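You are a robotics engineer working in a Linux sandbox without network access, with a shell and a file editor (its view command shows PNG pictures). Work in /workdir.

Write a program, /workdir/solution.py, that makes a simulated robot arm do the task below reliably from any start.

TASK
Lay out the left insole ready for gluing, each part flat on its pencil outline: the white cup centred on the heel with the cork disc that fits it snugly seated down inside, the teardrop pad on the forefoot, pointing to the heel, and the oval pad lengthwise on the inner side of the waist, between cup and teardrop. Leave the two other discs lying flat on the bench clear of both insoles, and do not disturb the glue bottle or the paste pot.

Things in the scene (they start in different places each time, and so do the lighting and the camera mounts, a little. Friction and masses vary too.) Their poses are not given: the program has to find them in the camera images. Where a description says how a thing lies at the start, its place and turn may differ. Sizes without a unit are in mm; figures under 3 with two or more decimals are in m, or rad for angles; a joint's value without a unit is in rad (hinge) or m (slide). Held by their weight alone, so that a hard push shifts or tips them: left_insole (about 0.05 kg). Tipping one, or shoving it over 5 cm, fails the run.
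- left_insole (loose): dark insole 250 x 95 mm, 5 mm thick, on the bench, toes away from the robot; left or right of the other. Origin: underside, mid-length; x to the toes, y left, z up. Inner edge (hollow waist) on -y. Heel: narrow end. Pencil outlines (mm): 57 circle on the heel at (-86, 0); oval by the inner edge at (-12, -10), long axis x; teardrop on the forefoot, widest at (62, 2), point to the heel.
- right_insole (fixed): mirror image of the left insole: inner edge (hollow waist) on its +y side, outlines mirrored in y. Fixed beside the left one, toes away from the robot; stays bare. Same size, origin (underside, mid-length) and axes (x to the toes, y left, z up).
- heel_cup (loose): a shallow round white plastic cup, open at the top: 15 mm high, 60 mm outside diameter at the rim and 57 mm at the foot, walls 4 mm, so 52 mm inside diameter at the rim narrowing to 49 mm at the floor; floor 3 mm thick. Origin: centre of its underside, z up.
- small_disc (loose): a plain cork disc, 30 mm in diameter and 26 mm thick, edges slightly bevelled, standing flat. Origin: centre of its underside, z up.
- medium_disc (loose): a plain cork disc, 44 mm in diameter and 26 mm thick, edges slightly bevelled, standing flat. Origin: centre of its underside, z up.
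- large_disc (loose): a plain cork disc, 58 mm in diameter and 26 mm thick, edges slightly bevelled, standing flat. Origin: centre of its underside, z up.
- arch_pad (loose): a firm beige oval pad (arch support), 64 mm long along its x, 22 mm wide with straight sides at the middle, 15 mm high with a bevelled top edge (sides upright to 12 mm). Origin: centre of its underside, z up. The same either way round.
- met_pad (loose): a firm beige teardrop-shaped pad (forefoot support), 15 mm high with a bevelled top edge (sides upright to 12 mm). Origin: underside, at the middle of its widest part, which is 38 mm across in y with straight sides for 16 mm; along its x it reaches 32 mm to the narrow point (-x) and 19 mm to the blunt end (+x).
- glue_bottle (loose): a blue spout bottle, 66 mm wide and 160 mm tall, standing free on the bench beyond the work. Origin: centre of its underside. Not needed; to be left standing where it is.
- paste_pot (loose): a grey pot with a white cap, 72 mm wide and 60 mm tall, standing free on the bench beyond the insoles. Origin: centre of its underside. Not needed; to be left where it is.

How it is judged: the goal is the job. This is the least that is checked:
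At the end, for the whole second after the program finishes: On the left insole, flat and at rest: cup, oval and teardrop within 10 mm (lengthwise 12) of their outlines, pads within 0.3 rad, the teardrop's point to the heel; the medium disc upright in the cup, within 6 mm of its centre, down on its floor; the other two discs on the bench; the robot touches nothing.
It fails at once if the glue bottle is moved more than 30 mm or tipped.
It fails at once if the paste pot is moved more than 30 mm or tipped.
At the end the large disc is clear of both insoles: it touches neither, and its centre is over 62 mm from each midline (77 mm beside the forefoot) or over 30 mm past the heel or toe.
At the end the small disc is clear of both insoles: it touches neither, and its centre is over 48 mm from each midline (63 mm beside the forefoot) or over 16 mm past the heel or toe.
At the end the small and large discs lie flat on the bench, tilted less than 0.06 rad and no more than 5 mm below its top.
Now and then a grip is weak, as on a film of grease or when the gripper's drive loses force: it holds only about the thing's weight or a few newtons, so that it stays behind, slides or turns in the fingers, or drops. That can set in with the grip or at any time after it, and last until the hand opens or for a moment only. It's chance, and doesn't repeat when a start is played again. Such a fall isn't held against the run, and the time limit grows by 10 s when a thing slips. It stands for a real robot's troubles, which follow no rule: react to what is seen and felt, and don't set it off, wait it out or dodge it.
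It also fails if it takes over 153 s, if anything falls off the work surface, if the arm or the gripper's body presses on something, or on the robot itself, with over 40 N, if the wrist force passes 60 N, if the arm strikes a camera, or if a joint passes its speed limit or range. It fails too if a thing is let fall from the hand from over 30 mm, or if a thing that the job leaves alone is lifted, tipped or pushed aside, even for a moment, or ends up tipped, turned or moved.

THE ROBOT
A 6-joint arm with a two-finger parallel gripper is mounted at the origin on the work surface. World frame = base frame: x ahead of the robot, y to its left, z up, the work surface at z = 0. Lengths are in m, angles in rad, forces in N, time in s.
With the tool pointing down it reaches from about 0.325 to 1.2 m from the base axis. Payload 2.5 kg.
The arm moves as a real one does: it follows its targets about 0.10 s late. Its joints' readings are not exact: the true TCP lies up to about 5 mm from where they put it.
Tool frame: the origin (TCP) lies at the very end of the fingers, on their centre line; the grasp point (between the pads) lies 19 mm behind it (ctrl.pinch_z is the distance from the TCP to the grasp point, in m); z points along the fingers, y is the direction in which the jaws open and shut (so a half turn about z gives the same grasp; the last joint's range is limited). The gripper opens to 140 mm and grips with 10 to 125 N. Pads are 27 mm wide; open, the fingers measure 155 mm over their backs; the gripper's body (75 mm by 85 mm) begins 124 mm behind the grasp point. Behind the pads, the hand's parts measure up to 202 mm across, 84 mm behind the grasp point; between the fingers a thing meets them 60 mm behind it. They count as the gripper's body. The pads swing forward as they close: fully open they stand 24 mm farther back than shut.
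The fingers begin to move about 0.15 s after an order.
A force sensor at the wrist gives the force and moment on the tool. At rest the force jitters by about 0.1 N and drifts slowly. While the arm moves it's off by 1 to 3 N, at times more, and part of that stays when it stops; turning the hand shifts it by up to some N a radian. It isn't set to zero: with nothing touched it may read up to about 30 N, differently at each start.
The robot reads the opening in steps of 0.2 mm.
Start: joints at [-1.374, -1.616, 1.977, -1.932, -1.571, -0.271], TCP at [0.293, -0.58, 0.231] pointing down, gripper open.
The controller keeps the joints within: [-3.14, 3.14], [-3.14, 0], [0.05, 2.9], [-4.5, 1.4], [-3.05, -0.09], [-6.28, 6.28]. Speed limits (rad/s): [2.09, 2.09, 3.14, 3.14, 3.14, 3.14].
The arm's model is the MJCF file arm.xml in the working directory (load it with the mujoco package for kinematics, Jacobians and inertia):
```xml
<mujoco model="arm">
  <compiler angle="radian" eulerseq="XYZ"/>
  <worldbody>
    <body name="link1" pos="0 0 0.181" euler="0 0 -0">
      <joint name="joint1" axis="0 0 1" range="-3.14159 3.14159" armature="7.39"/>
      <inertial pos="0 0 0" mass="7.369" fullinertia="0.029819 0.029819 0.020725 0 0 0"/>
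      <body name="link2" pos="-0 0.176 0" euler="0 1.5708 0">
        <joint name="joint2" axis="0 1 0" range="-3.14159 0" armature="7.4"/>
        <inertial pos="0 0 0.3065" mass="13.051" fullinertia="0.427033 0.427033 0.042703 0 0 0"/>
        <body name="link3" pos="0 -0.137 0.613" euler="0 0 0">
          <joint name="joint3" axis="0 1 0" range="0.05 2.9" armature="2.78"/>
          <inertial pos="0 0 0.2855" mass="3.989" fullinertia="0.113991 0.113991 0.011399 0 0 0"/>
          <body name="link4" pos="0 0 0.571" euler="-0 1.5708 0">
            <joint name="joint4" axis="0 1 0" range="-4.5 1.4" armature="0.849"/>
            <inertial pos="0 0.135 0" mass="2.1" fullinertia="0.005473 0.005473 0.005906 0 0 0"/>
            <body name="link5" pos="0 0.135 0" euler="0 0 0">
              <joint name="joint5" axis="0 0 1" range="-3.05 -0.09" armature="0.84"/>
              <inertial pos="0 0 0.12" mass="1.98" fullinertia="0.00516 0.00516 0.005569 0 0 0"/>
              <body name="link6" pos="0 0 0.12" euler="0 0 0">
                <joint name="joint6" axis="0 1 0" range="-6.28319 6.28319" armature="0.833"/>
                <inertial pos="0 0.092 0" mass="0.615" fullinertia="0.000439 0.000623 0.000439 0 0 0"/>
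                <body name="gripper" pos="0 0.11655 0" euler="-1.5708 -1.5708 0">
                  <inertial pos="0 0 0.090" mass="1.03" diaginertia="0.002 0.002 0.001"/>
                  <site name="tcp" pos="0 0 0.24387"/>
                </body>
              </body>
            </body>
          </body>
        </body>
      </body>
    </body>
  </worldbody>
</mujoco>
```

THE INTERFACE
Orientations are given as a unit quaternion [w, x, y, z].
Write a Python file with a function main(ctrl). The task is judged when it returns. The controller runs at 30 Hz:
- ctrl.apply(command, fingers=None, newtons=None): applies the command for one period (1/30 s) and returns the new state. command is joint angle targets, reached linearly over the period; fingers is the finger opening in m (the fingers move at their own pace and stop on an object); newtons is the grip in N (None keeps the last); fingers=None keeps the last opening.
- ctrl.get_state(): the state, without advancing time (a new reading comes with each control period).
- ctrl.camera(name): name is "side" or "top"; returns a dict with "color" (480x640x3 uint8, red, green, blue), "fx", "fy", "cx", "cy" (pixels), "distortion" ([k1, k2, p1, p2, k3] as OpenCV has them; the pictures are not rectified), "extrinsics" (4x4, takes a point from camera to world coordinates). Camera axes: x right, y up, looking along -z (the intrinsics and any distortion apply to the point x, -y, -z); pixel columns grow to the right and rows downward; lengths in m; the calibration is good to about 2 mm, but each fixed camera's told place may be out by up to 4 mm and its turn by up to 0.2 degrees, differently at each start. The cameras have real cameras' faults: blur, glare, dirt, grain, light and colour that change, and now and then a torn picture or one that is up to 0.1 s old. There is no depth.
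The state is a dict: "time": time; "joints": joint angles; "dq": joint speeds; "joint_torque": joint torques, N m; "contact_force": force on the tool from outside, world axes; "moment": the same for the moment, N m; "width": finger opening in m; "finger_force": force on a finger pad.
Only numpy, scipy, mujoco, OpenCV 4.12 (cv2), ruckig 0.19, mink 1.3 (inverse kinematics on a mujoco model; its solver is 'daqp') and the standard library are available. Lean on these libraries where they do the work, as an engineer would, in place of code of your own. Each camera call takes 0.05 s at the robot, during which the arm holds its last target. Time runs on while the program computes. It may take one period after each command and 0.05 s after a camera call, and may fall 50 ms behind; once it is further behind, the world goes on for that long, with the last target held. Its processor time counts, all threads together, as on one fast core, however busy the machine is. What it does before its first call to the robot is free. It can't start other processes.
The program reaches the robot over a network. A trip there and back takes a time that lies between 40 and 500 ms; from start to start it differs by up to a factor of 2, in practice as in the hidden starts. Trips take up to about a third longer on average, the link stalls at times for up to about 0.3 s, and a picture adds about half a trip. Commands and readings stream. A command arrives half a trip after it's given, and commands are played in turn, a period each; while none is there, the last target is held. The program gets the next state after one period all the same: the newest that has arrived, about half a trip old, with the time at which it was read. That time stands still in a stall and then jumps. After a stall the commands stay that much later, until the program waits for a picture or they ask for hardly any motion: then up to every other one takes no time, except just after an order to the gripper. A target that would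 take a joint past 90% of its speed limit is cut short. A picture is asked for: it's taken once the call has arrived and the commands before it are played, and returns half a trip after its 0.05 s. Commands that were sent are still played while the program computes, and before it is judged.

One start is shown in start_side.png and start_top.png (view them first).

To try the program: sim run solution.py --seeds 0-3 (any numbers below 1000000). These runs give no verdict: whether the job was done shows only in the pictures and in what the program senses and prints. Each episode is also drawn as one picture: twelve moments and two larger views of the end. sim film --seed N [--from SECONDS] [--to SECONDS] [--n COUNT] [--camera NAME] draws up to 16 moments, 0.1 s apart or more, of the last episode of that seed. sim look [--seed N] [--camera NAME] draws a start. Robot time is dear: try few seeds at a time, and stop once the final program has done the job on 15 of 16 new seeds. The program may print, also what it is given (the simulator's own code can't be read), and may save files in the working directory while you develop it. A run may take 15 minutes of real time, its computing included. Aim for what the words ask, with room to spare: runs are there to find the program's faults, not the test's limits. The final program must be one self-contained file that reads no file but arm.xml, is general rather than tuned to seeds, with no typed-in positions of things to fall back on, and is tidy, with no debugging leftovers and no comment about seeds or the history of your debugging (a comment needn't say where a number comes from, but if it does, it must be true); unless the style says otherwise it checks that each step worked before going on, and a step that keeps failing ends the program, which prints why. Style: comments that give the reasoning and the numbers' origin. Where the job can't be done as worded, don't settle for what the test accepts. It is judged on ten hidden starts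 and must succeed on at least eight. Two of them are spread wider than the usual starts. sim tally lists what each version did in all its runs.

View /workdir/start_side.png

View /workdir/start_top.png

```bash
cd /workdir; ls -la; sim --help; sim run --help; sim look --help; sim film --help; nproc; python -V
```

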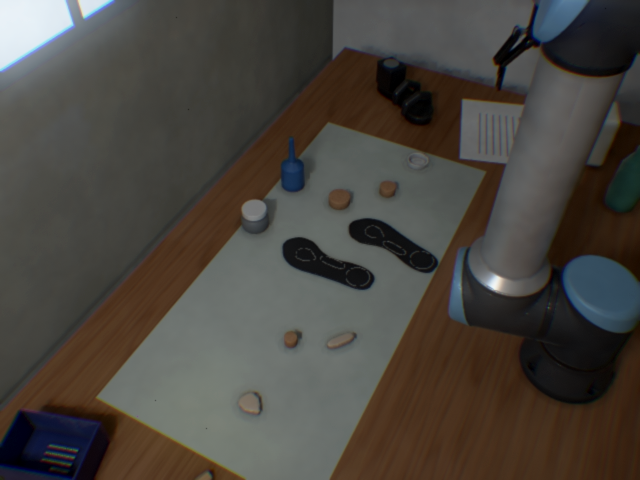

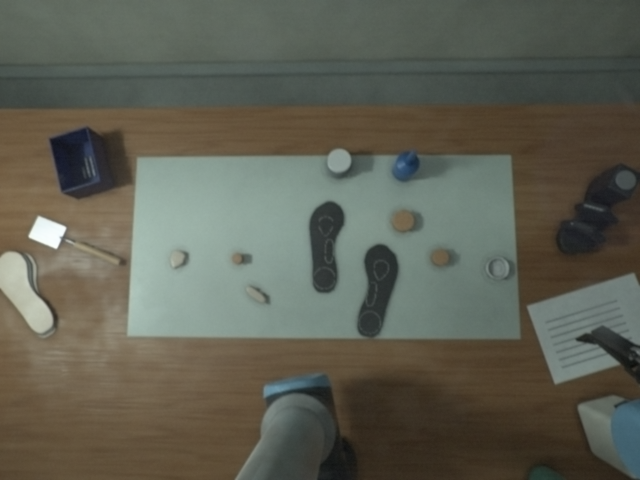

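```text
total 584
drwxr-xr-x  3 agent agent   4096 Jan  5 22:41 .
drwxr-xr-x 23 root  root    4096 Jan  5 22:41 ..
-rw-r--r--  1 agent agent   1916 Jan  1  1970 arm.xml
drwxr-xr-x  2 agent agent   4096 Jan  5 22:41 pics
-rw-r--r--  1 agent agent 288245 Jan  1  1970 start_side.png
-rw-r--r--  1 agent agent 287516 Jan  1  1970 start_top.png
usage: sim [-h] {run,look,film,tally} ...

positional arguments:
  {run,look,film,tally}

options:
  -h, --help            show this help message and exit
usage: sim run [-h] [--seeds SEEDS] [--film] program

positional arguments:
  program

options:
  -h, --help     show this help message and exit
  --seeds SEEDS
  --film
usage: sim look [-h] [--seed SEED] [--camera CAMERA]

options:
  -h, --help       show this help message and exit
  --seed SEED
  --camera CAMERA
usage: sim film [-h] [--seed SEED] [--from START] [--to STOP] [--n N]
                [--camera CAMERA]

options:
  -h, --help       show this help message and exit
  --seed SEED
  --from START
  --to STOP
  --n N
  --camera CAMERA
4
Python 3.13.15
```

```bash
cd /workdir; sim look --seed 1; sim look --seed 2 --camera top; ls -la pics; cat > grab.py <<'E'
import numpy as np, pickle, time, os
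def main(ctrl):
    print([a for a in dir(ctrl) if not a.startswith('_')], ctrl.pinch_z)
    s=ctrl.get_state(); print(s)
    d={'top':[], 'side':[]}
    for i in range(4):
        for n in d:
            d[n].append(ctrl.camera(n))
    print(ctrl.get_state()['time'])
    for n in d: print({k:v for k,v in d[n][0].items() if k!='color'})
    os.makedirs('data',exist_ok=True)
    f='data/g%08d.pkl'%(abs(d['top'][0]['extrinsics'][0][3])*1e8)
    print(f)
    pickle.dump(d,open(f,'wb'))
E
sim run grab.py --seeds 0-1; ls data pics
```

```text
picture: /workdir/pics/look_1.png
picture: /workdir/pics/look_2.png
total 640
drwxr-xr-x 2 agent agent   4096 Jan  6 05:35 .
drwxr-xr-x 3 agent agent   4096 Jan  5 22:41 ..
-rw-r--r-- 1 agent agent 319651 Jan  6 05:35 look_1.png
-rw-r--r-- 1 agent agent 319580 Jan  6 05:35 look_2.png
seed 0: ran (4.34 s)
  peaks (forces smoothed over 0.04 s; joint_speed as a share of its limit): {'wrist_N': 0.03, 'joint_speed': 0.0}
  printed:
    ['Unreachable', 'apply', 'camera', 'get_state', 'pinch_z'] 0.0188
    {'time': 0.0, 'joints': array([-1.37400143, -1.61630061,  1.97740273, -1.93189956, -1.5707997 ,
           -0.27100393]), 'dq': array([ 0.00035254, -0.00031314, -0.00096348, -0.00056663, -0.00097379,
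            0.00017734]), 'joint_torque': array([ 4.33823239e-03, -4.01719417e+01, -4.46093685e+01, -4.25162494e+00,
            1.52165566e-04,  2.42512024e-03]), 'contact_force': array([  3.28195033,   6.36213744, -10.66003917]), 'moment': array([ 0.19511163, -0.01159662,  0.05365714]), 'finger_force': 0.0, 'width': 0.140044}
    2.9417
    {'fx': 438.34666666666664, 'fy': 438.34666666666664, 'cx': 319.5, 'cy': 239.5, 'distortion': array([-0.05,  0.06,  0.  ,  0.  ,  0.  ]), 'extrinsics': array([[-0.00589283,  0.98763108, -0.15668476,  0.41862601],
           [-0.99998069, -0.00551102,  0.00287115, -0.02171005],
           [ 0.00197215,  0.15669866,  0.98764449,  1.16265203],
           [ 0.        ,  0.        ,  0.        ,  1.        ]])}
    {'fx': 610.8933333333333, 'fy': 610.72, 'cx': 317.3533333333333, 'cy': 242.08666666666667, 'distortion': array([0., 0., 0., 0., 0.]), 'extrinsics': array([[-0.87303979,  0.36819149, -0.3197445 ,  0.12900815],
           [-0.48749731, -0.64261794,  0.59109098,  0.84393888],
           [ 0.01216111,  0.67192053,  0.7405234 ,  1.12052974],
           [ 0.        ,  0.        ,  0.        ,  1.        ]])}
    data/g41862601.pkl
seed 1: ran (4.43 s)
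  peaks (forces smoothed over 0.04 s; joint_speed as a share of its limit): {'wrist_N': 0.03, 'joint_speed': 0.0}
  printed:
    ['Unreachable', 'apply', 'camera', 'get_state', 'pinch_z'] 0.0188
    {'time': 0.0, 'joints': array([-1.37399963, -1.61629895,  1.97740021, -1.93190135, -1.57079919,
           -0.27099915]), 'dq': array([-0.00029315,  0.00014202, -0.00082577, -0.00021689,  0.00082294,
            0.00099205]), 'joint_torque': array([ 5.60692558e-03, -4.01796135e+01, -4.46064729e+01, -4.25075610e+00,
            6.61714372e-03,  5.53307158e-03]), 'contact_force': array([ 0.9624097 , -6.0265468 , -2.74779205]), 'moment': array([ 0.01828102,  0.00633564, -0.00032338]), 'finger_force': 0.0, 'width': 0.140044}
    3.0
    {'fx': 438.34666666666664, 'fy': 438.34666666666664, 'cx': 319.5, 'cy': 239.5, 'distortion': array([-0.05,  0.06,  0.  ,  0.  ,  0.  ]), 'extrinsics': array([[-1.99910144e-02,  9.86071466e-01, -1.65116394e-01,
             4.03593544e-01],
           [-9.99796328e-01, -2.01736679e-02,  5.70896878e-04,
            -1.18924716e-02],
           [-2.76805818e-03,  1.65094177e-01,  9.86273923e-01,
             1.18529942e+00],
           [ 0.00000000e+00,  0.00000000e+00,  0.00000000e+00,
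             1.00000000e+00]])}
    {'fx': 610.8933333333333, 'fy': 610.72, 'cx': 317.3533333333333, 'cy': 242.08666666666667, 'distortion': array([0., 0., 0., 0., 0.]), 'extrinsics': array([[-0.88880533,  0.33202457, -0.31588727,  0.12851905],
           [-0.45803637, -0.66628376,  0.58844594,  0.85847568],
           [-0.01509205,  0.66770175,  0.74427589,  1.13470774],
           [ 0.        ,  0.        ,  0.        ,  1.        ]])}
    data/g40359354.pkl
2 run
data:
g40359354.pkl
g41862601.pkl

pics:
look_1.png
look_2.png
```

```bash
cd /workdir; for s in $(seq 0 23); do sim look --seed $s --camera top >/dev/null; done; python -c "
import cv2,numpy as np
ims=[cv2.imread(f'pics/look_{s}.png') for s in range(24)]
print(ims[0].shape)
ims=[cv2.putText(i[110:380,90:560].copy(),str(k),(5,20),0,.6,(255,255,255)) for k,i in enumerate(ims)]
cv2.imwrite('pics/m.png',np.vstack([np.hstack(ims[i:i+4]) for i in range(0,24,4)]))"
```

View /workdir/pics/m.png

```text
[ WARN:0@0.022] global loadsave.cpp:275 findDecoder imread_('pics/look_0.png'): can't open/read file: check file path/integrity
Traceback (most recent call last):
  File "<string>", line 4, in <module>
    print(ims[0].shape)
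          ^^^^^^^^^^^^
AttributeError: 'NoneType' object has no attribute 'shape'
```

```text
The path /workdir/pics/m.png does not exist. Please provide a valid path.
```

```bash
cd /workdir; ls pics; python -c "
import cv2,numpy as np
ims=[cv2.imread(f'pics/look_{s+3}.png') for s in range(24)]
print(ims[0].shape)
ims=[cv2.putText(i[110:380,90:560].copy(),str(k),(5,20),0,.6,(255,255,255)) for k,i in enumerate(ims)]
cv2.imwrite('pics/m.png',np.vstack([np.hstack(ims[i:i+4]) for i in range(0,24,4)]))"
```

View /workdir/pics/m.png

```text
look_1.png
look_10.png
look_11.png
look_12.png
look_13.png
look_14.png
look_15.png
look_16.png
look_17.png
look_18.png
look_19.png
look_2.png
look_20.png
look_21.png
look_22.png
look_23.png
look_24.png
look_25.png
look_26.png
look_3.png
look_4.png
look_5.png
look_6.png
look_7.png
look_8.png
look_9.png
(480, 640, 3)
```

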